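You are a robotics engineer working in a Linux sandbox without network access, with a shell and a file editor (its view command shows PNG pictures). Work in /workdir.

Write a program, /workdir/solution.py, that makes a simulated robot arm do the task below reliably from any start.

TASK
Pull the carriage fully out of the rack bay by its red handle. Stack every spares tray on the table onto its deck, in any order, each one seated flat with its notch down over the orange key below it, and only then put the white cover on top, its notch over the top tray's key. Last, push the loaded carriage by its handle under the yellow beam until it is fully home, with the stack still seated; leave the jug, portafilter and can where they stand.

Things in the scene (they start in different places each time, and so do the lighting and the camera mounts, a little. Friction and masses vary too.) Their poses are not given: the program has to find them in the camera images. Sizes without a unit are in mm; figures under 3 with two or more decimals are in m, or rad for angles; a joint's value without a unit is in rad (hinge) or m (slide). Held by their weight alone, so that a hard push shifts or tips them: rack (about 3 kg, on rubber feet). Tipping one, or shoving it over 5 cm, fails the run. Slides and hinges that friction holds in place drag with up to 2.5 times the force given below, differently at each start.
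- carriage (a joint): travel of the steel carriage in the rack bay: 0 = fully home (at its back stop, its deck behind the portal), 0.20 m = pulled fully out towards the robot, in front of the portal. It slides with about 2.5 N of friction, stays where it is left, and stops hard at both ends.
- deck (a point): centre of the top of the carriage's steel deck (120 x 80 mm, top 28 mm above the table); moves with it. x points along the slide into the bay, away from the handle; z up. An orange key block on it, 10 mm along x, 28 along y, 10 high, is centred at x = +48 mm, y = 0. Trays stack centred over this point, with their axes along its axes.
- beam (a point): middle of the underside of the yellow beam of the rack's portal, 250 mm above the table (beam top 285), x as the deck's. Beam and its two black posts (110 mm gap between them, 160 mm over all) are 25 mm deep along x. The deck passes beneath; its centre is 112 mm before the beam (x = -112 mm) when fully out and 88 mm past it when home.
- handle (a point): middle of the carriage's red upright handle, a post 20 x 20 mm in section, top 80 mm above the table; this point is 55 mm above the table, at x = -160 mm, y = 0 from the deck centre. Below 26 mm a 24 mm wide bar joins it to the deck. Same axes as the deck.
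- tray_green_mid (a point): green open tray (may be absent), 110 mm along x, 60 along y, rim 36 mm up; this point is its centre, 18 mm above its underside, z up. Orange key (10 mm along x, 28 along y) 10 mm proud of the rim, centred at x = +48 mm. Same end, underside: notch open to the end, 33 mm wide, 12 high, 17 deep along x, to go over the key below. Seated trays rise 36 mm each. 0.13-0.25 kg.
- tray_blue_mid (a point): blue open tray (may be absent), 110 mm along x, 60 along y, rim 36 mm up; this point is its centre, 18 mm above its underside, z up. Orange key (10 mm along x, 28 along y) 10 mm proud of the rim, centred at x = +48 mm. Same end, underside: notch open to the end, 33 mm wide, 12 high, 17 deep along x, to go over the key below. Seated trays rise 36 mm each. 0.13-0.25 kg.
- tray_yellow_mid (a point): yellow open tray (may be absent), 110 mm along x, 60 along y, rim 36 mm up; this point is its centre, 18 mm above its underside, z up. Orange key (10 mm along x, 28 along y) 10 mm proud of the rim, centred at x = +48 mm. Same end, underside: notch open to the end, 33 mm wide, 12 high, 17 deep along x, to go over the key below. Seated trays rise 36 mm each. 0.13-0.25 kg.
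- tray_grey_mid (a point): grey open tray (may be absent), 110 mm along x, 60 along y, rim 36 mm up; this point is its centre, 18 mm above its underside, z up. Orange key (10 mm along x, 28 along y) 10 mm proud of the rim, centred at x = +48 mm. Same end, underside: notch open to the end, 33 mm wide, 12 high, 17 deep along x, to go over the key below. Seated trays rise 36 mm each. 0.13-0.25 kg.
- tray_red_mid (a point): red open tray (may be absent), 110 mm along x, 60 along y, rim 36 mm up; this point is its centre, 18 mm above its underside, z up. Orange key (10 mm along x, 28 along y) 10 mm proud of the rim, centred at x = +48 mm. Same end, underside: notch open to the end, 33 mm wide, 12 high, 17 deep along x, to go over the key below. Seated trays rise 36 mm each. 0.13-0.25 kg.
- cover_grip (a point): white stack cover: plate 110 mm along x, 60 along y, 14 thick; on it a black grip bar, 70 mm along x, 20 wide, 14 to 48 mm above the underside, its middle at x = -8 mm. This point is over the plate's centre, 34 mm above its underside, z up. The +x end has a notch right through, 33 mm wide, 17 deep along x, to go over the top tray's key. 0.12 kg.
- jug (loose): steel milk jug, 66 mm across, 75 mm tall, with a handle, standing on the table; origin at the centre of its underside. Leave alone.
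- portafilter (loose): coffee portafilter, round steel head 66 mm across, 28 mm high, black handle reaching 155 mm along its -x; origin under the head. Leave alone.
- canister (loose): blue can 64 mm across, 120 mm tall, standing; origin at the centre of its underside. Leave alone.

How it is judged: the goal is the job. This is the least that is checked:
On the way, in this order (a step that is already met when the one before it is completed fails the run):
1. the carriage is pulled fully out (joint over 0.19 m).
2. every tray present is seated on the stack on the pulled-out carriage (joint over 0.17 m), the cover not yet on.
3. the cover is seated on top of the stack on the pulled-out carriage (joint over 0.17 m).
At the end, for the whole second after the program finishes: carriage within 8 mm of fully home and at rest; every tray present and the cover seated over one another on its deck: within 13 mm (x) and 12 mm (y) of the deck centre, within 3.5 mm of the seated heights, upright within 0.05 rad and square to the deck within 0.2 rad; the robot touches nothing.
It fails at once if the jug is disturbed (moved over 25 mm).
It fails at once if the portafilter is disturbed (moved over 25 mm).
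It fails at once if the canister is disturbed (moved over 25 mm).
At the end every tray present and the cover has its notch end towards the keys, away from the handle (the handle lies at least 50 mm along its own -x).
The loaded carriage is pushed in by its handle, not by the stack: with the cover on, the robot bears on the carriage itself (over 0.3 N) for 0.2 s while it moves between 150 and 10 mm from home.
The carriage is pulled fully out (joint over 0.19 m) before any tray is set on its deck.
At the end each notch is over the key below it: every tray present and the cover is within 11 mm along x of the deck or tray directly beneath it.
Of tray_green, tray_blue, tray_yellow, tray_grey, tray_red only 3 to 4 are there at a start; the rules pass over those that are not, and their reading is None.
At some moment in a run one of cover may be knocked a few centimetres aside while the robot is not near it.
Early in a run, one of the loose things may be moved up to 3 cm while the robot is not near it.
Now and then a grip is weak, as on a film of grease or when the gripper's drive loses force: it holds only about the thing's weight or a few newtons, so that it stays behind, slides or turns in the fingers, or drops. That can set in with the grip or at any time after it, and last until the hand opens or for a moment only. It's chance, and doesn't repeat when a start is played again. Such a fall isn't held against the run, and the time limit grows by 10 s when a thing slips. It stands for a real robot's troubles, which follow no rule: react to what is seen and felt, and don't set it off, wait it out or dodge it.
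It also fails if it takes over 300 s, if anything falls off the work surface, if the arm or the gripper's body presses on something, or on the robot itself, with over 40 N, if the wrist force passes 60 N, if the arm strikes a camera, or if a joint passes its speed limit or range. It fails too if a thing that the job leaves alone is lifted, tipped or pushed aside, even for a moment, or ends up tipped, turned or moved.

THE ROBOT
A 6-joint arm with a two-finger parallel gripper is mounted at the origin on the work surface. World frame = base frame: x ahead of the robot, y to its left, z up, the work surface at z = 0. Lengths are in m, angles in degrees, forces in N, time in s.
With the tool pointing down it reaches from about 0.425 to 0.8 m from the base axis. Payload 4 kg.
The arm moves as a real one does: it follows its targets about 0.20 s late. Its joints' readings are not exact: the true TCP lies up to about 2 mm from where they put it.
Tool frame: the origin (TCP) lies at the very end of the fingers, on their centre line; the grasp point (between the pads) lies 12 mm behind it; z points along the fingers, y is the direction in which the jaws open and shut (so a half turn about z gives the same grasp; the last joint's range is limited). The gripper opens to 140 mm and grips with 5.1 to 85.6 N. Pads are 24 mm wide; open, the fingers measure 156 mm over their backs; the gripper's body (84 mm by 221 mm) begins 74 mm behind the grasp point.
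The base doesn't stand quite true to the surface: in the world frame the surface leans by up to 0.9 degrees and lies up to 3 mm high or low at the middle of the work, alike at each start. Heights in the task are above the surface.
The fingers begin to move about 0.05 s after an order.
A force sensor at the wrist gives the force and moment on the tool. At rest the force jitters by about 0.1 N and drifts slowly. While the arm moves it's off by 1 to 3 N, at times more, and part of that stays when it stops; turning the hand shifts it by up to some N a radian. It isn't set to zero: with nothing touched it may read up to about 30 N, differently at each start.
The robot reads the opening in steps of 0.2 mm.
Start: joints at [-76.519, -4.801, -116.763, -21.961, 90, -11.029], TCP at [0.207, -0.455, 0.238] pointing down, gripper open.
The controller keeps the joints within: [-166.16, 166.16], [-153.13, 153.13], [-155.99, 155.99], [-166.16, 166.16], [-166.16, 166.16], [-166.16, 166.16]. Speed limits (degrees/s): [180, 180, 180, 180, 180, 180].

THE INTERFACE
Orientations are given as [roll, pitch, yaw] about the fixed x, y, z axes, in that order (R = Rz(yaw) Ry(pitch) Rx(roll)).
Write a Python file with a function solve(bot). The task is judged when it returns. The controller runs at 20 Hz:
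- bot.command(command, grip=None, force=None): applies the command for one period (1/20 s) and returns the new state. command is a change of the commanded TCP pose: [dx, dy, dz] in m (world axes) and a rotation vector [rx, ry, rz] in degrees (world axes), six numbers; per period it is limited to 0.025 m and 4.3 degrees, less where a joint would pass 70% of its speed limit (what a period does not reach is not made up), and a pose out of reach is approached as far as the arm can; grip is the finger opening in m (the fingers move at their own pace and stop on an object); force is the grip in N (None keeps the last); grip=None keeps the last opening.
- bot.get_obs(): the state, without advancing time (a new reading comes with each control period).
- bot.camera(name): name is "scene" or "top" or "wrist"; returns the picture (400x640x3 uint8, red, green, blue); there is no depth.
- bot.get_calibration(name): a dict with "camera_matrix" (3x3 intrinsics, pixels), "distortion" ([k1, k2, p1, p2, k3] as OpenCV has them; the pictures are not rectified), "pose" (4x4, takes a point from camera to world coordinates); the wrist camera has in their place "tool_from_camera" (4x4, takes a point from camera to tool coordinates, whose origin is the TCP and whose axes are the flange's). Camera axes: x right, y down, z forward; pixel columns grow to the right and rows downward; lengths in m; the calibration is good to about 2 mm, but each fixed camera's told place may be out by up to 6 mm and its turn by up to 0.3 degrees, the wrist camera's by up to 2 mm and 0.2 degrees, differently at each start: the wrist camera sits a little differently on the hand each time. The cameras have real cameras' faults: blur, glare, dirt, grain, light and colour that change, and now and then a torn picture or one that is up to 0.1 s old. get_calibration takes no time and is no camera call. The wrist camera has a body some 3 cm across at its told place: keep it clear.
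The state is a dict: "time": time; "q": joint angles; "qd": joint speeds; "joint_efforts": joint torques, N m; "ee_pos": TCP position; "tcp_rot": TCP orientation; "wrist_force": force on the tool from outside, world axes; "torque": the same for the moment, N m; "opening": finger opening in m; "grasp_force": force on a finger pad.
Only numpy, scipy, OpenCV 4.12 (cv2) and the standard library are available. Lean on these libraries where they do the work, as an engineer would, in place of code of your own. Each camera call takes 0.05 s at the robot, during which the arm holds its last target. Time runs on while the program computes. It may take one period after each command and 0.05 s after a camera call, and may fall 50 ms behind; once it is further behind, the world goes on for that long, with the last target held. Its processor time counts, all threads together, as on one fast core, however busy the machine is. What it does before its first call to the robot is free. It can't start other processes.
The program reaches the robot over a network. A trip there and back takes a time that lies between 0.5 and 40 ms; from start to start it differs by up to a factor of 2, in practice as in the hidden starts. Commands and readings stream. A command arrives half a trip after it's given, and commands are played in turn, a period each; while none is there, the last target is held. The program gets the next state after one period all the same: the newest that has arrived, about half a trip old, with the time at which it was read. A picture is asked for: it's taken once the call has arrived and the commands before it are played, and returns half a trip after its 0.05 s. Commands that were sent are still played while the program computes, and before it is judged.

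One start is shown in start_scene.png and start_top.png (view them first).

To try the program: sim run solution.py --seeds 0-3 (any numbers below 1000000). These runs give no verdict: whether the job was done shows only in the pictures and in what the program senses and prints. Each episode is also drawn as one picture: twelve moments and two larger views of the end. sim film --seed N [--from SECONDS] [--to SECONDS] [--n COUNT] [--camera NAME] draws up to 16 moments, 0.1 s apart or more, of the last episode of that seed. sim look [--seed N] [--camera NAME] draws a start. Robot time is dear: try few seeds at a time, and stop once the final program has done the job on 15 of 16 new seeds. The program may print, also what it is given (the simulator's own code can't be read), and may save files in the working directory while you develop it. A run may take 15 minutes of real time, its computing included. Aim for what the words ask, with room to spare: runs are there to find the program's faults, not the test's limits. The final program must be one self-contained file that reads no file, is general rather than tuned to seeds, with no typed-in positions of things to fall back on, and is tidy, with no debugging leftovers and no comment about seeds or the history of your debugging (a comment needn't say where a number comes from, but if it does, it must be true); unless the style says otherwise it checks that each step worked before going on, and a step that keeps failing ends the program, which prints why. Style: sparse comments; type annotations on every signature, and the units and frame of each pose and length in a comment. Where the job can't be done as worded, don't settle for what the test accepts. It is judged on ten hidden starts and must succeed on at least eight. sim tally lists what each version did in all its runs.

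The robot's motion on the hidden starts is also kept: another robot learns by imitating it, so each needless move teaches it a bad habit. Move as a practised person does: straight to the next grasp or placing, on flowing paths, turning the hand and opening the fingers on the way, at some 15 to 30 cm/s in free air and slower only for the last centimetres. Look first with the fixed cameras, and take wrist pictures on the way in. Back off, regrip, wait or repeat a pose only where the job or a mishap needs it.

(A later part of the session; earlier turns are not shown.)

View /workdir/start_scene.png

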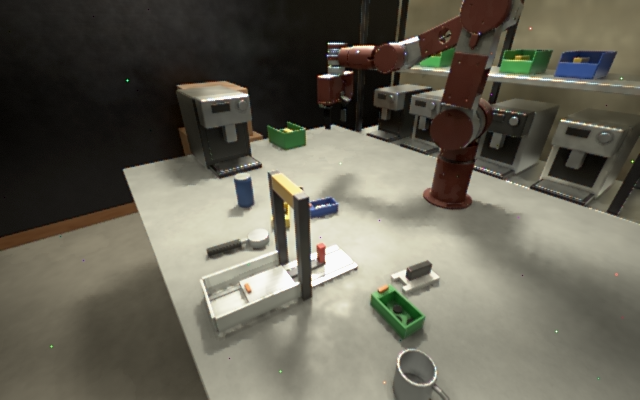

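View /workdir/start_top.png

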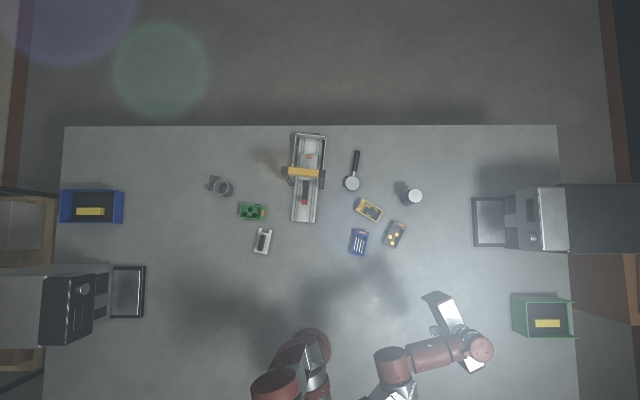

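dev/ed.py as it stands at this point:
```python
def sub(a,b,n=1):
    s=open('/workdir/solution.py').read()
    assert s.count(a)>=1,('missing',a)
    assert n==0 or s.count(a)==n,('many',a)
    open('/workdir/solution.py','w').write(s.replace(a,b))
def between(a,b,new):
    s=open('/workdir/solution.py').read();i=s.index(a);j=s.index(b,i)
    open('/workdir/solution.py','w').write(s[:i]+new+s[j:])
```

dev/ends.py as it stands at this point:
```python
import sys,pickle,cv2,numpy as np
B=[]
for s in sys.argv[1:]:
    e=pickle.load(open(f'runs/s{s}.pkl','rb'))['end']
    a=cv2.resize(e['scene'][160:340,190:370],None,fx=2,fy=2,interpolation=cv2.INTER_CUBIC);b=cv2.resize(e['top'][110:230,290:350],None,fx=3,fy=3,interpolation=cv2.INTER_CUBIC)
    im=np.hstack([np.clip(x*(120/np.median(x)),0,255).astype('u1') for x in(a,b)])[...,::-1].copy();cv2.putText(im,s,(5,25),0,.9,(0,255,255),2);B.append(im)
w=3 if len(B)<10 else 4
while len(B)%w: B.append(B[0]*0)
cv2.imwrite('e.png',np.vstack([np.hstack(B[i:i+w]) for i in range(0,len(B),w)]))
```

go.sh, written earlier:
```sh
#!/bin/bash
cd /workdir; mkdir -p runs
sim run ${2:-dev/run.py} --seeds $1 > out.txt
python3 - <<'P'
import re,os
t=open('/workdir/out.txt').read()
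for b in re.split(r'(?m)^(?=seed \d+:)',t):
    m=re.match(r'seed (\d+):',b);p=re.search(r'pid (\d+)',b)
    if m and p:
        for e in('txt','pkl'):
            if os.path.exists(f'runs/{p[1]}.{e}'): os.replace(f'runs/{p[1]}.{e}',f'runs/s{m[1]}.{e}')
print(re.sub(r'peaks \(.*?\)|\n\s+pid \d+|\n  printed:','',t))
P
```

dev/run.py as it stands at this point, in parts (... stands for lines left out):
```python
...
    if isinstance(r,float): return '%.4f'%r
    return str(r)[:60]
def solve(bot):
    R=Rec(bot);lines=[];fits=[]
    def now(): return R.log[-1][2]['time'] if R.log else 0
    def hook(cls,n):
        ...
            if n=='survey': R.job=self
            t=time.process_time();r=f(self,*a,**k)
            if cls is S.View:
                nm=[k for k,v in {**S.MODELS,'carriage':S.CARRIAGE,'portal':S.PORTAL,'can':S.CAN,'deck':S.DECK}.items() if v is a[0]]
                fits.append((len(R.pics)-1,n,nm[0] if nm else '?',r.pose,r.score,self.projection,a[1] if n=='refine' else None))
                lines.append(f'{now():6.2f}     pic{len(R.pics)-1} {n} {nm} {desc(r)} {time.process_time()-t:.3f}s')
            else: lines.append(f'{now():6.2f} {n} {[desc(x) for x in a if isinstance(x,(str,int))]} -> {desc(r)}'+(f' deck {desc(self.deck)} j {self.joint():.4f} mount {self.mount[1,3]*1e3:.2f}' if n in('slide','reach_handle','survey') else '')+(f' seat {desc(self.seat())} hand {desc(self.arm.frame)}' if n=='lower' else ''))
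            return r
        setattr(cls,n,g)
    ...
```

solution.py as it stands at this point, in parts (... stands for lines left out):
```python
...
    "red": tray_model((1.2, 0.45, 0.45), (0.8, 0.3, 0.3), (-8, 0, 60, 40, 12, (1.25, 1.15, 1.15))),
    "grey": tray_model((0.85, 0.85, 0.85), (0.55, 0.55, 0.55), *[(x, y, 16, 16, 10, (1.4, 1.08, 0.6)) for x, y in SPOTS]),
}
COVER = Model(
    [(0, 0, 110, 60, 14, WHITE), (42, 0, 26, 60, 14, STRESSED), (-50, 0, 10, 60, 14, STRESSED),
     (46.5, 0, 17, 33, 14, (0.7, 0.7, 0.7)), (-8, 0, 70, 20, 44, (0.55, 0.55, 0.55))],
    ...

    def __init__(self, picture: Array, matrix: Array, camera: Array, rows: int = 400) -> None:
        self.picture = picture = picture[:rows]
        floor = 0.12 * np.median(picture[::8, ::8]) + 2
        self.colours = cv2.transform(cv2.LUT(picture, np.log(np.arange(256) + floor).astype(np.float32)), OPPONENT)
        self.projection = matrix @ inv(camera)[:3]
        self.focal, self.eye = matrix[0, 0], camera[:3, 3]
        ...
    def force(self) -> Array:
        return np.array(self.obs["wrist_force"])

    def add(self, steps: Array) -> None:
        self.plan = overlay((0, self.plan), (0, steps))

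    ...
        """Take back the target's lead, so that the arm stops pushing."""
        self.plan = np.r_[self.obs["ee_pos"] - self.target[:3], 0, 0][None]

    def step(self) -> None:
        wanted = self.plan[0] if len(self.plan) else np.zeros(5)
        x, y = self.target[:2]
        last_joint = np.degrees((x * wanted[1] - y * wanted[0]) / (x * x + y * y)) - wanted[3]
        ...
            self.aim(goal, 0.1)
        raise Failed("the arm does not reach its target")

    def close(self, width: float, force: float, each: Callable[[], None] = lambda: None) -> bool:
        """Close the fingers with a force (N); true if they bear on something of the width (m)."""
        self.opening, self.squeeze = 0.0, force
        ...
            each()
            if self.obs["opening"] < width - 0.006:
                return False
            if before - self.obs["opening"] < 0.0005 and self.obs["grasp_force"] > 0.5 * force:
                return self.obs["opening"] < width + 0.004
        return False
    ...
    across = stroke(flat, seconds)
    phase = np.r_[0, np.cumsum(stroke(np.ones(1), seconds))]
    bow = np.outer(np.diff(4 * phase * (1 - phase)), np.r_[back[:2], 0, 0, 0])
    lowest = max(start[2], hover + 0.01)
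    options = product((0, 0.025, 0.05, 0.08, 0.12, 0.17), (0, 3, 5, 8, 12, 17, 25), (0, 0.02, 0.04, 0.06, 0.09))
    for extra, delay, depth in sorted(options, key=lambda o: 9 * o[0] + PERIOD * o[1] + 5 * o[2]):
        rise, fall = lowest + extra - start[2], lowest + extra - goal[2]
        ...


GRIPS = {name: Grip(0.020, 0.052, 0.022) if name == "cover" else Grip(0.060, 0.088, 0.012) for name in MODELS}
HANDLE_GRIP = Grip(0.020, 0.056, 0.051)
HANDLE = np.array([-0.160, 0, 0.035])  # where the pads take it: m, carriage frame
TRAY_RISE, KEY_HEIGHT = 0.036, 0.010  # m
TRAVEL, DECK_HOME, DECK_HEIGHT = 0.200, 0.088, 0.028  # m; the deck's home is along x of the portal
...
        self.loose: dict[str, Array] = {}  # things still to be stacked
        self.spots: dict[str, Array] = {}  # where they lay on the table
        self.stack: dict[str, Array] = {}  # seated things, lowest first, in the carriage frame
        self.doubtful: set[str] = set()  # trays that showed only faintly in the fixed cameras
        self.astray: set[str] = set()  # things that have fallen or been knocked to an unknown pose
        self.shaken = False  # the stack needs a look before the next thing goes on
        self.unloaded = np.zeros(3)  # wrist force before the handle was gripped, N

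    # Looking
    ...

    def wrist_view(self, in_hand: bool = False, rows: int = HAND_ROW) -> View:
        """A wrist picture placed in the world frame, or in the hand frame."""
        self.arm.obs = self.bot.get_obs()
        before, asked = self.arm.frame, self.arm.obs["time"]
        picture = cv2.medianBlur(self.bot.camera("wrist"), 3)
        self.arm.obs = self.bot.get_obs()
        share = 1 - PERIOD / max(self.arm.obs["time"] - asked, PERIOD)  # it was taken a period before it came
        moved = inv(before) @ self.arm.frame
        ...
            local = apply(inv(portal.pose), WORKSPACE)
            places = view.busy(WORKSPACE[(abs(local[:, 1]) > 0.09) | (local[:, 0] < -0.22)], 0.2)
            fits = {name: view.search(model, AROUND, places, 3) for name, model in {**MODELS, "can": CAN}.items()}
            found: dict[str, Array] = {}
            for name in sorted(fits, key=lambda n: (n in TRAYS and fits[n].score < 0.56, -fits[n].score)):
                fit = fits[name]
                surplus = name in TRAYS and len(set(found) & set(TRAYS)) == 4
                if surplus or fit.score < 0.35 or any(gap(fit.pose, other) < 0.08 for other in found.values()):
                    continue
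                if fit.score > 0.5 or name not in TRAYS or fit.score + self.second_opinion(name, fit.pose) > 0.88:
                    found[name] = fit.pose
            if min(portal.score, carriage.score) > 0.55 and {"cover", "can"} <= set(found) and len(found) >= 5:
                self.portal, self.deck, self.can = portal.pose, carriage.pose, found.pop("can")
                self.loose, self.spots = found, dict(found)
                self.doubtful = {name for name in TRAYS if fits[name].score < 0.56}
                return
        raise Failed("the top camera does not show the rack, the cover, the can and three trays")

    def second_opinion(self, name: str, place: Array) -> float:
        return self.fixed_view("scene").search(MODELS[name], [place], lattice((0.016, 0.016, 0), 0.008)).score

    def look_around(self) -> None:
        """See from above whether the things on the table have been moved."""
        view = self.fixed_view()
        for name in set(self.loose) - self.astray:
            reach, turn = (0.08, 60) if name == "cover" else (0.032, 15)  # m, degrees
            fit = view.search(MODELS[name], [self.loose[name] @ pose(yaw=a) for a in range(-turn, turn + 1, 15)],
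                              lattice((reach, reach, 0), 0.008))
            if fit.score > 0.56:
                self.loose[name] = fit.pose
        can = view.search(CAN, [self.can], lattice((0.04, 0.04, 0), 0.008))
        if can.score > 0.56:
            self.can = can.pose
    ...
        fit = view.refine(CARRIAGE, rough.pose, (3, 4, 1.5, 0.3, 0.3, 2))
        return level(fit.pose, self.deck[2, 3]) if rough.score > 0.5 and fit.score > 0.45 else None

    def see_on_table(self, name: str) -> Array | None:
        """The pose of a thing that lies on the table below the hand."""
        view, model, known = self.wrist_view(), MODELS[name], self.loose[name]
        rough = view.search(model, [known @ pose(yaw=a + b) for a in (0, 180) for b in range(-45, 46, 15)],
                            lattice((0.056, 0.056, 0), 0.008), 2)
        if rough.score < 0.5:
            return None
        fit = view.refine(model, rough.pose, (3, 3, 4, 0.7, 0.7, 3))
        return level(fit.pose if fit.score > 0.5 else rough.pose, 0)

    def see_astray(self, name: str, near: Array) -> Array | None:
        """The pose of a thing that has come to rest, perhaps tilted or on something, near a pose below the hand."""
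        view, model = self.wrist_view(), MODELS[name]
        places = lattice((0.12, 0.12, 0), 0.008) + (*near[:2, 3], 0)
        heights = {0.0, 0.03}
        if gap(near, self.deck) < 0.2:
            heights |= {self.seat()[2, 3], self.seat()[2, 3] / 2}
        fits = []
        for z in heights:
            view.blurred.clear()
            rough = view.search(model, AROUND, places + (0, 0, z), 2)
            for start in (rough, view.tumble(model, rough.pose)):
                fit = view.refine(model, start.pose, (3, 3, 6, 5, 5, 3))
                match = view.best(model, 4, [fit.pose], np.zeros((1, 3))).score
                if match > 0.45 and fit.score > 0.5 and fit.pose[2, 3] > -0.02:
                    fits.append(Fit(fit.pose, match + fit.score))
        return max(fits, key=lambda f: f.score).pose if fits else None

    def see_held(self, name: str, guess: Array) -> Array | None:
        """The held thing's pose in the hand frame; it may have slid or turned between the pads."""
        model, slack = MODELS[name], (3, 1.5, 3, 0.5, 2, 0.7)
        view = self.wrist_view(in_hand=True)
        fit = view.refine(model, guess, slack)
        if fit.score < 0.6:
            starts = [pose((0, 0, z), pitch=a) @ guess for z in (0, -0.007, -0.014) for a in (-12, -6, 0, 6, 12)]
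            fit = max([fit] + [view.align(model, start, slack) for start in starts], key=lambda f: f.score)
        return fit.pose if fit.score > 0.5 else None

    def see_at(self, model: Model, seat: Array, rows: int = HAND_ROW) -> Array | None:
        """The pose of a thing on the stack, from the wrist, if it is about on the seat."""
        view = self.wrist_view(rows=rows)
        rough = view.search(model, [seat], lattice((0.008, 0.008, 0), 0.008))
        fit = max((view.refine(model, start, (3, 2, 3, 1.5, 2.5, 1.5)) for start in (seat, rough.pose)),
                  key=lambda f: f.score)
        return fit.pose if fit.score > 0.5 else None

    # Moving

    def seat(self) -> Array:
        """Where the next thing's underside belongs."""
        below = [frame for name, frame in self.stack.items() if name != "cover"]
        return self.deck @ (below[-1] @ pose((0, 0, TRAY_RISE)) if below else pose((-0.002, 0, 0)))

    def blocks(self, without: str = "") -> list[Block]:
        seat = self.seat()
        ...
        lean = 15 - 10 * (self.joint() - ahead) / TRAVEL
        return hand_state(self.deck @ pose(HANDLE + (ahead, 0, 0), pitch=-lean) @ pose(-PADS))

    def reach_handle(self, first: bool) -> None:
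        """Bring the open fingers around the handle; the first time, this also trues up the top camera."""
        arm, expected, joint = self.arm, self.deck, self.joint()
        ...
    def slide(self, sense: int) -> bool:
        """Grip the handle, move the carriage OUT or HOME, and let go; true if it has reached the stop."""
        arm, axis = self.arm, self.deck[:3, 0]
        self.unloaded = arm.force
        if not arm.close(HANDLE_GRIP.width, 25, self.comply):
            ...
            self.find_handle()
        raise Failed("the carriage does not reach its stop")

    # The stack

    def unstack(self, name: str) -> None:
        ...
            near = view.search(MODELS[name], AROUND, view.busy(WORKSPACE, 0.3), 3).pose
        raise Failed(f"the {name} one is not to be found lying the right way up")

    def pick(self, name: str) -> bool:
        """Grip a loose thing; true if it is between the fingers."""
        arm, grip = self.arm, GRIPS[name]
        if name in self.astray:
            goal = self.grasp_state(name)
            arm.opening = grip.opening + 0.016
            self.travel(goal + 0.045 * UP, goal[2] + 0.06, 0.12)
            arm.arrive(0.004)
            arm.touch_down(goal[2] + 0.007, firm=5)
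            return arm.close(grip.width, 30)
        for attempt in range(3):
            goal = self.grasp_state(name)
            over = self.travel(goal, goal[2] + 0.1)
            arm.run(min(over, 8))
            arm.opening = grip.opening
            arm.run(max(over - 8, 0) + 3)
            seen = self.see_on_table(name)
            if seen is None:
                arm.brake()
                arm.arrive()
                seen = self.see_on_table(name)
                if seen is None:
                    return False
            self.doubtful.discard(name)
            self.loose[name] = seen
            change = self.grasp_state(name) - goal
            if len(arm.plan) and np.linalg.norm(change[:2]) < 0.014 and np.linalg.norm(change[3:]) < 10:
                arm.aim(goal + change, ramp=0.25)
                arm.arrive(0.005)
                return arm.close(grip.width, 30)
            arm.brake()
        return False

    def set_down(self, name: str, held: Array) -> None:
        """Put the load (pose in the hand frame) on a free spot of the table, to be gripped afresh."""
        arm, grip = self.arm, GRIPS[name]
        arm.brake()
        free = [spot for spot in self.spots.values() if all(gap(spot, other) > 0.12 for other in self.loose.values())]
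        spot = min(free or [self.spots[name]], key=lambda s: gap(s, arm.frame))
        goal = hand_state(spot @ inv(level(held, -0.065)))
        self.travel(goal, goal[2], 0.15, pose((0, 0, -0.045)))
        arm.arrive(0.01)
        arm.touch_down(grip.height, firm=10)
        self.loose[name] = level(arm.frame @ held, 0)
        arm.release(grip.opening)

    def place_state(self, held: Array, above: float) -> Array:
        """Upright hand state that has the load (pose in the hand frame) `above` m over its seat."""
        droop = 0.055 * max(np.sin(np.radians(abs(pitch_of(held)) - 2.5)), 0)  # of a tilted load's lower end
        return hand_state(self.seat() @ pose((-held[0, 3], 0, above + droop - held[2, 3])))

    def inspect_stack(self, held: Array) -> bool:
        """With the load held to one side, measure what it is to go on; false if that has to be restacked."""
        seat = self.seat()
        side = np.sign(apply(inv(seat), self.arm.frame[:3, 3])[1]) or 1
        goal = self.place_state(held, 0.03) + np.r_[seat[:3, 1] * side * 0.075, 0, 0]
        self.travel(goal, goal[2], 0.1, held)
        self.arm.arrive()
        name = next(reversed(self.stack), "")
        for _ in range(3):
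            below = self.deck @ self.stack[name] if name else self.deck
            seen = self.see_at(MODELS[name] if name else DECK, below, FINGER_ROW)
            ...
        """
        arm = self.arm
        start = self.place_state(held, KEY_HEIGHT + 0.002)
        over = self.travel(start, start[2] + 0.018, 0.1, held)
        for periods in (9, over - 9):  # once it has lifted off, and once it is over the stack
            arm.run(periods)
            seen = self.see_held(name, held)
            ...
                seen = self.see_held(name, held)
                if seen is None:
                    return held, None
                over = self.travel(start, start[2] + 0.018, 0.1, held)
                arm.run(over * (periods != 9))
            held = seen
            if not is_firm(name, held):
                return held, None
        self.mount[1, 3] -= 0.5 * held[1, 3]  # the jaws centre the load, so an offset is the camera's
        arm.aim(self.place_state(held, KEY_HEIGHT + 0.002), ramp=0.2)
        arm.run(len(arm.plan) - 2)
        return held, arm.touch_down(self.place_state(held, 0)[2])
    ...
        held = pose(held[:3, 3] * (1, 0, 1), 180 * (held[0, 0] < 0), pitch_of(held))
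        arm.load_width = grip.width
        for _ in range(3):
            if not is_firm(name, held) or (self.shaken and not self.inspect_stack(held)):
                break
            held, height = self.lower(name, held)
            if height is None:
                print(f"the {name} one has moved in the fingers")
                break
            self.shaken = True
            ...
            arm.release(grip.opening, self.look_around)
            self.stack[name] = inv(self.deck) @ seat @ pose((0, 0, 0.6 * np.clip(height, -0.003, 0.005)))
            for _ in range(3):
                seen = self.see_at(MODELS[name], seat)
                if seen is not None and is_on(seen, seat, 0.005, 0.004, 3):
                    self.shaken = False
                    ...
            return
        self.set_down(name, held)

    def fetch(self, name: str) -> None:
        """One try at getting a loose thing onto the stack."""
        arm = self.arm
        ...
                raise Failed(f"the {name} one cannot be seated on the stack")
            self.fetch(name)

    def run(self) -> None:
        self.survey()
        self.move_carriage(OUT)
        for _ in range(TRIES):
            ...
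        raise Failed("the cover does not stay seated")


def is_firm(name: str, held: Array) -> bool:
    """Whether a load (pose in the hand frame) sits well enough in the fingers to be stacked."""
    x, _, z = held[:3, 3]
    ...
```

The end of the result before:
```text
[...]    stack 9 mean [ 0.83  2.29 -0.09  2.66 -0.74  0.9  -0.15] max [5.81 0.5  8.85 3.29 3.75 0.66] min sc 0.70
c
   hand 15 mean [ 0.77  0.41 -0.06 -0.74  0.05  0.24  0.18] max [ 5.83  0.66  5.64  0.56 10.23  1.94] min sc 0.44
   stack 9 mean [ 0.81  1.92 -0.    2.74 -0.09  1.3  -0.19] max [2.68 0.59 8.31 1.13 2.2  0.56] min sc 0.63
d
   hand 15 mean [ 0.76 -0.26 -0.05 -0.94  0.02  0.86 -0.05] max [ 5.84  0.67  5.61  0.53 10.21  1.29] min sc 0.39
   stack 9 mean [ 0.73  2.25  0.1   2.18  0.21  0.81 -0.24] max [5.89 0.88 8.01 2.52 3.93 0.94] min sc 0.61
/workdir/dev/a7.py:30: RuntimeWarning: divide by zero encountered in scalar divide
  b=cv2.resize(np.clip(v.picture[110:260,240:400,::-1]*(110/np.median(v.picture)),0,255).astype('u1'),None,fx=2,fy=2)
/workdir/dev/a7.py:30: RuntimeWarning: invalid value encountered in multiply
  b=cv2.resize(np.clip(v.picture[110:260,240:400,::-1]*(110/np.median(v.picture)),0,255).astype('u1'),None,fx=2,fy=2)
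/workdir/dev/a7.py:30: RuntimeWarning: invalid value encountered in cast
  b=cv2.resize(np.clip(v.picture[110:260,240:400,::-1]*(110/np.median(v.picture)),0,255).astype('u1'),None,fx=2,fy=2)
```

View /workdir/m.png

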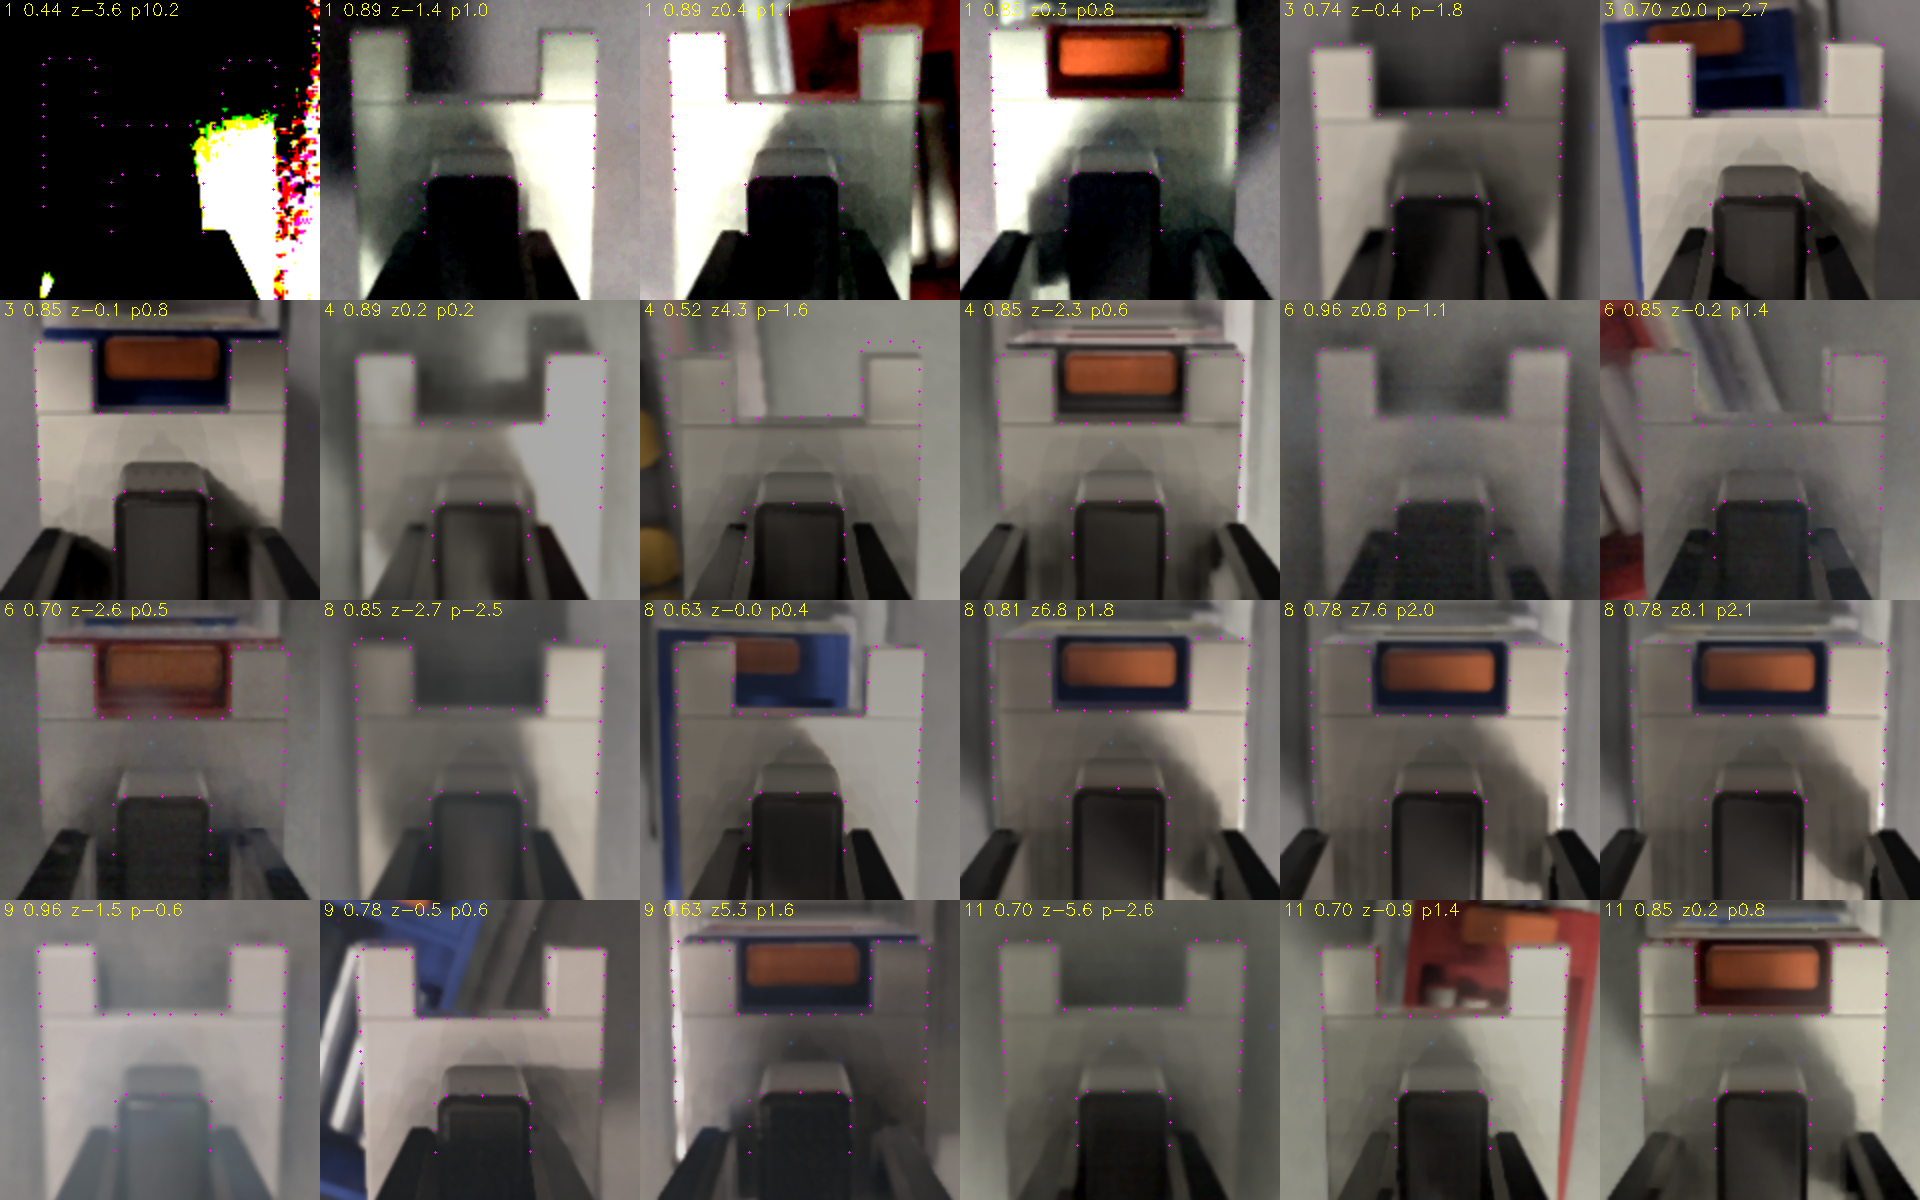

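```bash
cd /workdir; python3 - <<'E'
import sys;sys.path.insert(0,'dev')
from ed import *
between("COVER = Model(","PORTAL = ",'''COVER_PATCHES = [(0, 0, 110, 60, 14, WHITE), (42, 0, 26, 60, 14, STRESSED), (-50, 0, 10, 60, 14, STRESSED),
                 (46.5, 0, 17, 33, 14, (0.7, 0.7, 0.7)), (-8, 0, 70, 20, 44, (0.55, 0.55, 0.55))]
FORK = outline(38, 55, 16.5, 14)[:3] + [(55, -30, 55, -16.5, 14), (55, 16.5, 55, 30, 14)]
COVER = Model(COVER_PATCHES, outline(-55, 55, 30, 14)[:3] + FORK + outline(-43, 27, 10, 48), 0)
COVER_FRONT = Model(COVER_PATCHES, outline(15, 55, 30, 14)[:2] + 2 * FORK + 2 * outline(13, 27, 10, 48)[:2]
                    + 3 * [(27, -10, 27, 10, 48)], 0)
MODELS = {**TRAYS, "cover": COVER}
BETWEEN_FINGERS = {**TRAYS, "cover": COVER_FRONT}  # the fingers hide the rest of the cover
''')
sub("        floor = 0.12 * np.median(picture[::8, ::8]) + 2\n","        brightness = np.median(picture[::8, ::8])\n        self.dark, floor = brightness < 12, 0.12 * brightness + 2\n")
sub('''    def step(self) -> None:
        wanted''','''    def hurry(self) -> None:
        """Send two periods' steps at once, to bridge the time for which a camera call holds the target."""
        if len(self.plan) > 1:
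            self.plan = np.vstack([self.plan[:2].sum(0), self.plan[2:]])
            self.step()

    def step(self) -> None:
        wanted''')
sub('''    def add(self, steps''','''    @property
    def weak(self) -> bool:
        return self.obs["grasp_force"] < 0.4 * self.squeeze

    def add(self, steps''')
sub('''        self.arm.obs = self.bot.get_obs()
        before, asked''','''        self.arm.hurry()
        self.arm.obs = self.bot.get_obs()
        before, asked''')
sub("(0, 3, 5, 8, 12, 17, 25)","(2, 4, 6, 9, 13, 18, 25)")
sub("hover + 0.01)","hover + 0.012)")
# survey
between("            found: dict[str, Array] = {}","    def look_around",'''            found: dict[str, Array] = {}
            for name in sorted(fits, key=lambda n: (n in TRAYS and fits[n].score < SURE, -fits[n].score)):
                fit, trays = fits[name], len(set(found) & set(TRAYS))
                if fit.score < 0.35 or any(gap(fit.pose, other) < 0.08 for other in found.values()):
                    continue
                if name not in TRAYS or (trays < 4 and (fit.score > SURE or self.seconded(name, fit))):
                    found[name] = fit.pose
                elif trays < 4 and fit.score > 0.49:
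                    found[name] = fit.pose
                    self.doubtful = name if trays == 3 else ""
            if min(portal.score, carriage.score) > SURE and {"cover", "can"} <= set(found) and len(found) >= 5:
                self.portal, self.deck, self.can = portal.pose, carriage.pose, found.pop("can")
                self.loose = found
                return
        raise Failed("the top camera does not show the rack, the cover, the can and three trays")

    def seconded(self, name: str, faint: Fit) -> bool:
        """Whether the scene camera bears out a tray that shows only faintly from above."""
        fit = self.fixed_view("scene").search(MODELS[name], [faint.pose], lattice((0.016, 0.016, 0), 0.008))
        return faint.score + fit.score > 0.92

''')
sub("score > 0.56","score > SURE",2)
sub("TRIES = 5\n","TRIES = 5\nSURE = 0.56  # a match in the top camera that clutter does not reach\n")
sub('''        self.doubtful: set[str] = set()  # trays that showed only faintly in the fixed cameras''','''        self.doubtful = ""  # a fourth tray that the fixed cameras are not sure of''')
sub('''        self.unloaded =''','''        self.track: list[Array] = []  # where the grasp point has been while it moved the handle, m
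        self.unloaded =''')
between("    def see_on_table","    # Moving",'''    def see_on_table(self, name: str) -> Array | None:
        """The pose of a thing that lies on the table below the hand."""
        view, model, known = self.wrist_view(), MODELS[name], self.loose[name]
        rough = view.search(model, [known @ pose(yaw=a + b) for a in (0, 180) for b in range(-45, 46, 15)],
                            lattice((0.056, 0.056, 0), 0.008), 2)
        if rough.score < 0.5:
            return known if view.dark else None
        fit = view.refine(model, rough.pose, (3, 3, 4, 0.7, 0.7, 3))
        return level(fit.pose if fit.score > 0.5 else rough.pose, 0)

    def see_astray(self, name: str, near: Array) -> Array | None:
        """The pose of a thing that has come to rest, perhaps tilted or on something, near a pose below the hand."""
        view, model, top = self.wrist_view(), MODELS[name], self.seat()[2, 3]
        places = lattice((0.12, 0.12, 0), 0.008) + (*near[:2, 3], 0)
        best = Fit(near, 0.0)
        for z in (top, 0, 0.03, top / 2) if gap(near, self.deck) < 0.16 else (0, 0.03):
            view.blurred.clear()
            rough = view.search(model, AROUND, places + (0, 0, z), 2)
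            for tilted in (False, True):
                fit = view.refine(model, view.tumble(model, rough.pose).pose if tilted else rough.pose, (3, 3, 6, 5, 5, 3))
                match = view.best(model, 4, [fit.pose], np.zeros((1, 3))).score
                if match > 0.45 and fit.score > 0.5 and fit.pose[2, 3] > -0.02 and match + fit.score > best.score:
                    best = Fit(fit.pose, match + fit.score)
                if best.score > 1.5:
                    return best.pose
        return best.pose if best.score else None

    def see_held(self, name: str, guess: Array) -> Array | None:
        """The held thing's pose in the hand frame; it may have slid or turned between the pads."""
        model, slack = BETWEEN_FINGERS[name], (3, 1.5, 3, 0.5, 2, 0.7)
        for _ in range(2):
            view = self.wrist_view(in_hand=True)
            fit = view.refine(model, guess, slack)
            if fit.score < 0.58:
                starts = [pose((0, 0, z), pitch=a) @ guess for z in (0, -0.007, -0.014) for a in (-12, -6, 0, 6, 12)]
                moved = max((view.align(model, start, slack) for start in starts), key=lambda f: f.score)
                fit = moved if moved.score > fit.score + 0.1 else fit
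            if fit.score > 0.5:
                self.mount[1, 3] -= 0.6 * fit.pose[1, 3]  # the jaws centre the load, so an offset is the camera's
                sag = fit.pose[2, 3] - guess[2, 3]
                return pose((0, 0, -0.4 * sag * (abs(sag) < 0.006))) @ fit.pose  # a small one is partly noise
            self.arm.brake()
        return guess if view.dark else None

    def see_at(self, model: Model, seat: Array, rows: int = HAND_ROW) -> Array | None:
        """The pose of a thing on the stack, from the wrist, if it is about on the seat."""
        view = self.wrist_view(rows=rows)
        rough = view.search(model, [seat], lattice((0.008, 0.008, 0), 0.008))
        near, far = (view.refine(model, start, (3, 2, 2, 1.2, 2.5, 1.5)) for start in (seat, rough.pose))
        fit = far if far.score > near.score + 0.08 else near
        return fit.pose if fit.score > 0.5 else seat if view.dark else None

''')
between("    def reach_handle","    # The stack",'''    def see_rack(self) -> None:
        """Refine the rack's pose from the wrist, keeping the carriage's travel as the top camera gave it."""
        seen = self.see_carriage(0.024)
        if seen is not None:
            self.portal, self.deck = seen @ inv(self.deck) @ self.portal, seen

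    def find_handle(self) -> None:
        """Bring the open fingers around the handle for the first time, and true up the top camera on it."""
        arm, expected = self.arm, apply(self.deck, HANDLE)
        arm.opening = HANDLE_OPENING
        short = np.r_[self.deck[:3, :3] @ (-0.03, 0, 0.03), 0, 0]  # well clear of the beam
        arm.run(self.travel(self.handle_state() + short, self.deck[2, 3] + 0.1, 0.14) + 2)
        self.see_rack()
        arm.aim(self.handle_state(), 0.12)
        arm.run(len(arm.plan) + 3)
        self.see_rack()
        arm.aim(self.handle_state(), ramp=0.1)
        error = pose(apply(self.deck, HANDLE) - expected)
        self.fixed["top"]["pose"], self.can = error @ self.fixed["top"]["pose"], error @ self.can
        self.loose = {name: error @ frame for name, frame in self.loose.items()}
        self.spots = dict(self.loose)

    def regain_handle(self) -> None:
        """After a slip, look for the handle, drawing back along the slide if it is out of sight."""
        arm = self.arm
        for attempt in range(TRIES):
            arm.arrive()
            seen = self.see_carriage(0.08)
            if seen is not None:
                self.deck = seen
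                arm.aim(self.handle_state(), 0.12)
                arm.arrive()
                return
            back = max(self.joint() - TRAVEL, -0.05)
            arm.aim(self.handle_state(back) + 0.03 * min(attempt + 1, 2) * UP, 0.15)
        raise Failed("the wrist camera does not show the handle")

    def comply(self) -> None:
        """Across the slide, let the target follow the hand and give way to the force like a soft spring."""
        arm, axis = self.arm, self.deck[:3, 0]
        error = arm.obs["ee_pos"] - arm.target[:3] + 0.0005 * (arm.force - self.unloaded)
        arm.add(np.r_[0.12 * (error - axis * (axis @ error)), 0, 0][None])

    def slide(self, sense: int) -> bool:
        """Grip the handle, move the carriage OUT or HOME, and let go; true if it has reached the stop."""
        arm, axis = self.arm, self.deck[:3, 0]
        self.unloaded = arm.force
        holding = arm.close(HANDLE_WIDTH, 25)
        distance = max(self.joint() if sense == HOME else TRAVEL - self.joint(), 0)
        brisk = stroke(np.array([max(distance - 0.002, 0)]), distance / (0.12 if sense == HOME else 0.16), 0.5)[:, 0]
        steps = np.r_[brisk, np.zeros(26)]
        steps[len(brisk) // 2:] = np.maximum(steps[len(brisk) // 2:], 0.015 * PERIOD)  # creep up to the stop
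        arm.add(np.diff([self.handle_state(sense * s) for s in np.r_[0, np.cumsum(steps)]], axis=0))
        start, drags, stopped, moved = apply(arm.frame, PADS), [6.0] * 4, False, 0.0  # m, N
        while holding and not stopped and len(arm.plan) > 1:
            self.comply()
            arm.step()
            holding = arm.obs["opening"] > HANDLE_WIDTH - 0.003 and not arm.weak
            moved = sense * axis @ (apply(arm.frame, PADS) - start)
            drag = -sense * axis @ (arm.force - self.unloaded)
            stopped = drag > 18 or (moved > distance - 0.012 and drag > np.median(drags[-10:]) + 3.5)
            if holding and moved > 0.005:
                drags.append(drag)
                self.track.append(apply(arm.frame, PADS))
        arm.halt()
        arm.release(HANDLE_OPENING)
        self.deck = pose(axis * sense * moved) @ self.deck
        seen = self.see_carriage(0.024) if holding else None
        self.deck = self.deck if seen is None else seen
        end = 0.0 if sense == HOME else TRAVEL
        if not holding or sense * (end - self.joint()) < (-0.007 if stopped else 0.008):
            return False
        track = np.array(self.track).reshape(-1, 3)
        if len(track) > 15:  # the jaws centre on the handle, so their track gives the slide's line best
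            slope, cross = np.polyfit(track[:, 0], track[:, 1], 1)
            x, _, z = apply(self.deck, HANDLE)
            self.deck = pose((x, slope * x + cross, z), np.degrees(np.arctan(slope))) @ pose(-HANDLE)
        self.portal = self.deck @ pose((end - DECK_HOME, 0, -DECK_HEIGHT))
        return True

    def move_carriage(self, sense: int) -> None:
        """With the fingers around the handle, take the carriage to a stop."""
        self.track = []
        for _ in range(TRIES):
            if self.slide(sense):
                return
            print("the grip on the handle failed; taking it again")
            self.regain_handle()
        raise Failed("the carriage does not reach its stop")

''')
sub("HANDLE_GRIP = Grip(0.020, 0.056, 0.051)\n","HANDLE_WIDTH, HANDLE_OPENING = 0.020, 0.056  # m\n")
sub("force: float, each: Callable[[], None] = lambda: None) -> bool:","force: float) -> bool:")
sub("            each()\n","")
sub('''self.obs["grasp_force"] > 0.5 * force:''','''not self.weak:''')
between("    def pick(","    def place_state",'''    def pick(self, name: str) -> bool:
        """Grip a loose thing; true if it is between the fingers."""
        arm, grip, goal = self.arm, GRIPS[name], self.grasp_state(name)
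        if name in self.astray:  # it may be leaning on something, so the fingers feel their way down
            arm.opening = grip.opening + 0.016
            self.travel(goal + 0.035 * UP, goal[2] + 0.06, 0.12)
            arm.arrive(0.01)
            arm.touch_down(goal[2] + 0.004, firm=5)
            return arm.close(grip.width, 30)
        if np.linalg.norm(goal - arm.goal) < 0.001:
            return arm.close(grip.width, 30)
        for hover in (0.1, 0.06, 0.06):  # m above the grasp
            over = self.travel(goal, goal[2] + hover)
            arm.run(min(over, 8))
            arm.opening = grip.opening
            arm.run(max(over - 8, 0) + 2 * (hover > 0.06))
            seen = self.see_on_table(name)
            if seen is None:
                arm.brake()
                arm.arrive()
                seen = self.see_on_table(name)
                if seen is None:
                    return False
            self.loose[name] = seen
            goal = self.grasp_state(name)
            change = goal - arm.goal
            if np.linalg.norm(change[:2]) < 0.014 and np.linalg.norm(change[3:]) < 10:
                arm.aim(goal, 0.17, 0.25)
                arm.arrive(0.005)
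                return arm.close(grip.width, 30)
            arm.brake()
        return False

    def set_down(self, name: str, held: Array) -> None:
        """Put the load (pose in the hand frame) on a free spot of the table, to be gripped afresh."""
        arm, grip = self.arm, GRIPS[name]
        if held[0, 0] > 0 and tilt_of(held) < 3 and arm.frame[2, 3] < grip.height + 0.008:  # it is still on the table
            self.loose[name] = level(arm.frame @ held, 0)
            arm.halt()
            arm.release(grip.opening)
            arm.aim(self.grasp_state(name), 0.1, 0.2)
            arm.arrive(0.004)
            return
        arm.brake()
        free = [spot for spot in self.spots.values() if all(gap(spot, other) > 0.12 for other in self.loose.values())]
        spot = min(free or [self.spots[name]], key=lambda s: gap(s, arm.frame))
        goal = hand_state(spot @ inv(level(held, -0.055)))
        self.travel(goal, goal[2] + 0.02, 0.15, pose((0, 0, -0.045)))
        arm.arrive(0.01)
        arm.touch_down(grip.height, firm=10)
        self.loose[name] = level(arm.frame @ held, 0)
        arm.release(grip.opening)

''')
sub("    def inspect_stack(self, held: Array) -> bool:","    def inspect_stack(self, load: str, held: Array) -> bool:")
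sub("        name = next(reversed(self.stack), \"\")\n","        self.see_held(load, held)\n        name = next(reversed(self.stack), \"\")\n")
sub("self.inspect_stack(held)","self.inspect_stack(name, held)")
between("        over = self.travel(start, start[2] + 0.018, 0.1, held)\n        for periods","        arm.aim(self.place_state(held, KEY",'''        for _ in range(self.travel(start, start[2] + 0.018, 0.1, held)):
            arm.step()
            if arm.weak and gap(arm.frame, self.deck) > 0.13:
                return held, None
        seen = self.see_held(name, held)
        if seen is None or not is_firm(name, seen):
            return held if seen is None else seen, None
        held = seen
''')
sub("KEY_HEIGHT + 0.002), ramp=0.2)","KEY_HEIGHT + 0.002), 0.1, 0.2)")
sub('''print(f"the {name} one has moved in the fingers")''','''print(f"the grip on the {name} one is not sound")''')
sub("seen = self.see_at(MODELS[name], seat)","seen = self.see_at(BETWEEN_FINGERS[name], seat)")
between("    def fetch(","    def load(",'''    def is_there(self, name: str) -> bool:
        """Look at a doubtful tray from a safe height."""
        goal = hand_state(level(self.loose[name], 0.135))
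        self.travel(goal, goal[2])
        self.arm.arrive(0.01)
        return any(self.see_on_table(name) is not None for _ in range(2))

    def fetch(self, name: str) -> None:
        """One try at getting a loose thing onto the stack."""
        arm = self.arm
        if name == self.doubtful:
            self.doubtful = ""
            if not self.is_there(name):
                del self.loose[name], self.spots[name]
                return
        if name in self.astray:
            self.locate(name)
            if (name != "cover" or len(self.loose) == 1) and is_on(self.loose[name], self.seat(), 0.005, 0.003, 3):
                self.stack[name] = inv(self.deck) @ level(self.loose.pop(name), self.seat()[2, 3])
                self.astray.discard(name)
                self.shaken = False
                return
            if self.loose[name][2, 3] == 0 and gap(self.loose[name], self.deck) > 0.16:
                self.astray.discard(name)
        if not self.pick(name):
            print(f"missed the {name} one")
            arm.release(GRIPS[name].opening)
            self.astray.add(name)
            return
        self.astray.discard(name)
        try:
            self.stack_held(name)
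        except Dropped:
            print(f"the {name} one has slipped out of the fingers")
            self.loose[name] = level(arm.frame, 0)
            self.astray.add(name)
            arm.brake()
            arm.release(GRIPS[name].opening)

''')
between("    def run(self) -> None:\n        self.survey()","def is_firm",'''    def push_home(self) -> None:
        """Go to the handle and, if the cover is still seated, push the carriage home."""
        self.arm.opening = HANDLE_OPENING
        self.travel(self.handle_state(), self.deck[2, 3] + 0.08)
        self.arm.arrive(0.005)
        self.check_cover()
        if not self.loose:
            self.move_carriage(HOME)

    def run(self) -> None:
        self.survey()
        self.find_handle()
        self.move_carriage(OUT)
        for _ in range(TRIES):
            self.load()
            if self.joint() > 0.004:
                self.push_home()
            self.check_cover()
            if not self.loose:
                return
        raise Failed("the cover does not stay seated")


''')
s=open('dev/run.py').read().replace("'reach_handle'","'find_handle'").replace("'deck':S.DECK}","'deck':S.DECK,'cover':S.COVER}.items() if v is a[0]] or [k for k,v in {'cover':S.COVER_FRONT}")
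s=s.replace("    R=Rec(bot);","    R=(globals().get('WRAP') or Rec)(bot);")
open('dev/run.py','w').write(s)
E
cat > dev/inject.py <<'E'
# development only: emulates weak grips to exercise the recovery
import sys,json;sys.path.insert(0,'/workdir/dev');sys.path.insert(0,'/workdir')
import numpy as np,run,solution as S
CFG=json.load(open('/workdir/dev/cfg.json'))
class Inj(run.Rec):
    n=0;closed=False;left=0;fired=False
    def command(s,c,grip=None,force=None):
        if grip==0 and not s.closed: s.n+=1;s.fired=False;s.left=0;s.k=0
        s.closed=grip==0
        o=s.b.get_obs();e=CFG.get(str(s.n))
        if s.closed and e:
            s.k+=1;d=np.linalg.norm(o['ee_pos'][:2]-s.job.deck[:2,3])
            if not s.fired and s.k>e.get('k',8) and d<e.get('d',9): s.fired=True;s.left=e['len'];s.w=o['opening'];print('INJECT',s.n,round(o['time'],1),e)
            if s.left>0:
                s.left-=1;o=super().command(c,s.w+e['gap'],force)
                if e.get('grease'): o=dict(o,grasp_force=force)
                return o
        elif s.left: s.left=0
        return super().command(c,grip,force)
run.WRAP=Inj
if CFG.get('retreat'):
    f=S.Job.move_carriage
    def g(self,sense):
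        f(self,sense)
        if sense==1: self.arm.aim(self.arm.goal+np.r_[self.deck[:3,:3]@(-.05,0,.03),0,0],.15);self.arm.arrive();self.arm.run(16)
    S.Job.move_carriage=g
solve=run.solve
E
echo '{"1":{"k":16,"len":12,"gap":0.001,"grease":1},"3":{"d":0.2,"len":5,"gap":0.003},"5":{"d":0.07,"len":5,"gap":0.003},"7":{"d":0.004,"len":5,"gap":0.003},"8":{"d":0.12,"len":5,"gap":0.003}}' > dev/cfg.json
dev/go.sh 20-23 dev/inject.py; python3 dev/ends.py 20 21 22 23
```

View /workdir/e.png

```text
seed 20: ran (11.33 s, 0.67 s of it while the program computed)
  : {'wrist_N': 10.01, 'joint_speed': 0.33}
    9.7 Traceback (most recent call last):
      File "/workdir/dev/run.py", line 39, in solve
        try: S.solve(R)
             ~~~~~~~^^^
      File "/workdir/solution.py", line 1059, in solve
        job.run()
        ~~~~~~~^^
      File "/workdir/solution.py", line 1040, in run
        self.load()
        ~~~~~~~~~^^
      File "/workdir/dev/run.py", line 26, in g
        t=time.process_time();r=f(self,*a,**k)
                                ~^^^^^^^^^^^^^
      File "/workdir/solution.py", line 1034, in load
        self.fetch(name)
        ~~~~~~~~~~^^^^^^
      File "/workdir/dev/run.py", line 26, in g
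        t=time.process_time();r=f(self,*a,**k)
                                ~^^^^^^^^^^^^^
      File "/workdir/solution.py", line 1008, in fetch
        if not self.pick(name):
               ~~~~~~~~~^^^^^^
      File "/workdir/dev/run.py", line 26, in g
        t=time.process_time();r=f(self,*a,**k)
                                ~^^^^^^^^^^^^^
      File "/workdir/solution.py", line 887, in pick
        self.doubtful.discard(name)
        ^^^^^^^^^^^^^^^^^^^^^
    AttributeError: 'str' object has no attribute 'discard'
seed 21: ran (11.28 s, 0.66 s of it while the program computed)
  : {'wrist_N': 10.29, 'joint_speed': 0.3}
    9.6 Traceback (most recent call last):
      File "/workdir/dev/run.py", line 39, in solve
        try: S.solve(R)
             ~~~~~~~^^^
      File "/workdir/solution.py", line 1059, in solve
        job.run()
        ~~~~~~~^^
      File "/workdir/solution.py", line 1040, in run
        self.load()
        ~~~~~~~~~^^
      File "/workdir/dev/run.py", line 26, in g
        t=time.process_time();r=f(self,*a,**k)
                                ~^^^^^^^^^^^^^
      File "/workdir/solution.py", line 1034, in load
        self.fetch(name)
        ~~~~~~~~~~^^^^^^
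      File "/workdir/dev/run.py", line 26, in g
        t=time.process_time();r=f(self,*a,**k)
                                ~^^^^^^^^^^^^^
      File "/workdir/solution.py", line 1008, in fetch
        if not self.pick(name):
               ~~~~~~~~~^^^^^^
      File "/workdir/dev/run.py", line 26, in g
        t=time.process_time();r=f(self,*a,**k)
                                ~^^^^^^^^^^^^^
      File "/workdir/solution.py", line 887, in pick
        self.doubtful.discard(name)
        ^^^^^^^^^^^^^^^^^^^^^
    AttributeError: 'str' object has no attribute 'discard'
seed 22: ran (11.29 s, 0.68 s of it while the program computed)
  : {'wrist_N': 11.09, 'joint_speed': 0.32}
    9.6 Traceback (most recent call last):
      File "/workdir/dev/run.py", line 39, in solve
        try: S.solve(R)
             ~~~~~~~^^^
      File "/workdir/solution.py", line 1059, in solve
        job.run()
        ~~~~~~~^^
      File "/workdir/solution.py", line 1040, in run
        self.load()
        ~~~~~~~~~^^
      File "/workdir/dev/run.py", line 26, in g
        t=time.process_time();r=f(self,*a,**k)
                                ~^^^^^^^^^^^^^
      File "/workdir/solution.py", line 1034, in load
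        self.fetch(name)
        ~~~~~~~~~~^^^^^^
      File "/workdir/dev/run.py", line 26, in g
        t=time.process_time();r=f(self,*a,**k)
                                ~^^^^^^^^^^^^^
      File "/workdir/solution.py", line 1008, in fetch
        if not self.pick(name):
               ~~~~~~~~~^^^^^^
      File "/workdir/dev/run.py", line 26, in g
        t=time.process_time();r=f(self,*a,**k)
                                ~^^^^^^^^^^^^^
      File "/workdir/solution.py", line 887, in pick
        self.doubtful.discard(name)
        ^^^^^^^^^^^^^^^^^^^^^
    AttributeError: 'str' object has no attribute 'discard'
seed 23: ran (11.39 s, 0.68 s of it while the program computed)
  : {'wrist_N': 12.53, 'joint_speed': 0.37}
    9.7 Traceback (most recent call last):
      File "/workdir/dev/run.py", line 39, in solve
        try: S.solve(R)
             ~~~~~~~^^^
      File "/workdir/solution.py", line 1059, in solve
        job.run()
        ~~~~~~~^^
      File "/workdir/solution.py", line 1040, in run
        self.load()
        ~~~~~~~~~^^
      File "/workdir/dev/run.py", line 26, in g
        t=time.process_time();r=f(self,*a,**k)
                                ~^^^^^^^^^^^^^
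      File "/workdir/solution.py", line 1034, in load
        self.fetch(name)
        ~~~~~~~~~~^^^^^^
      File "/workdir/dev/run.py", line 26, in g
        t=time.process_time();r=f(self,*a,**k)
                                ~^^^^^^^^^^^^^
      File "/workdir/solution.py", line 1008, in fetch
        if not self.pick(name):
               ~~~~~~~~~^^^^^^
      File "/workdir/dev/run.py", line 26, in g
        t=time.process_time();r=f(self,*a,**k)
                                ~^^^^^^^^^^^^^
      File "/workdir/solution.py", line 887, in pick
        self.doubtful.discard(name)
        ^^^^^^^^^^^^^^^^^^^^^
    AttributeError: 'str' object has no attribute 'discard'
seed 20 drawn, picture: /workdir/pics/film_33_20.png
seed 21 drawn, picture: /workdir/pics/film_33_21.png
seed 22 drawn, picture: /workdir/pics/film_33_22.png
seed 23 drawn, picture: /workdir/pics/film_33_23.png
4 run

Traceback (most recent call last):
  File "<stdin>", line 59, in <module>
  File "/workdir/dev/ed.py", line 4, in sub
    assert n==0 or s.count(a)==n,('many',a)
           ^^^^^^^^^^^^^^^^^^^^^
AssertionError: ('many', '        self.unloaded =')
```

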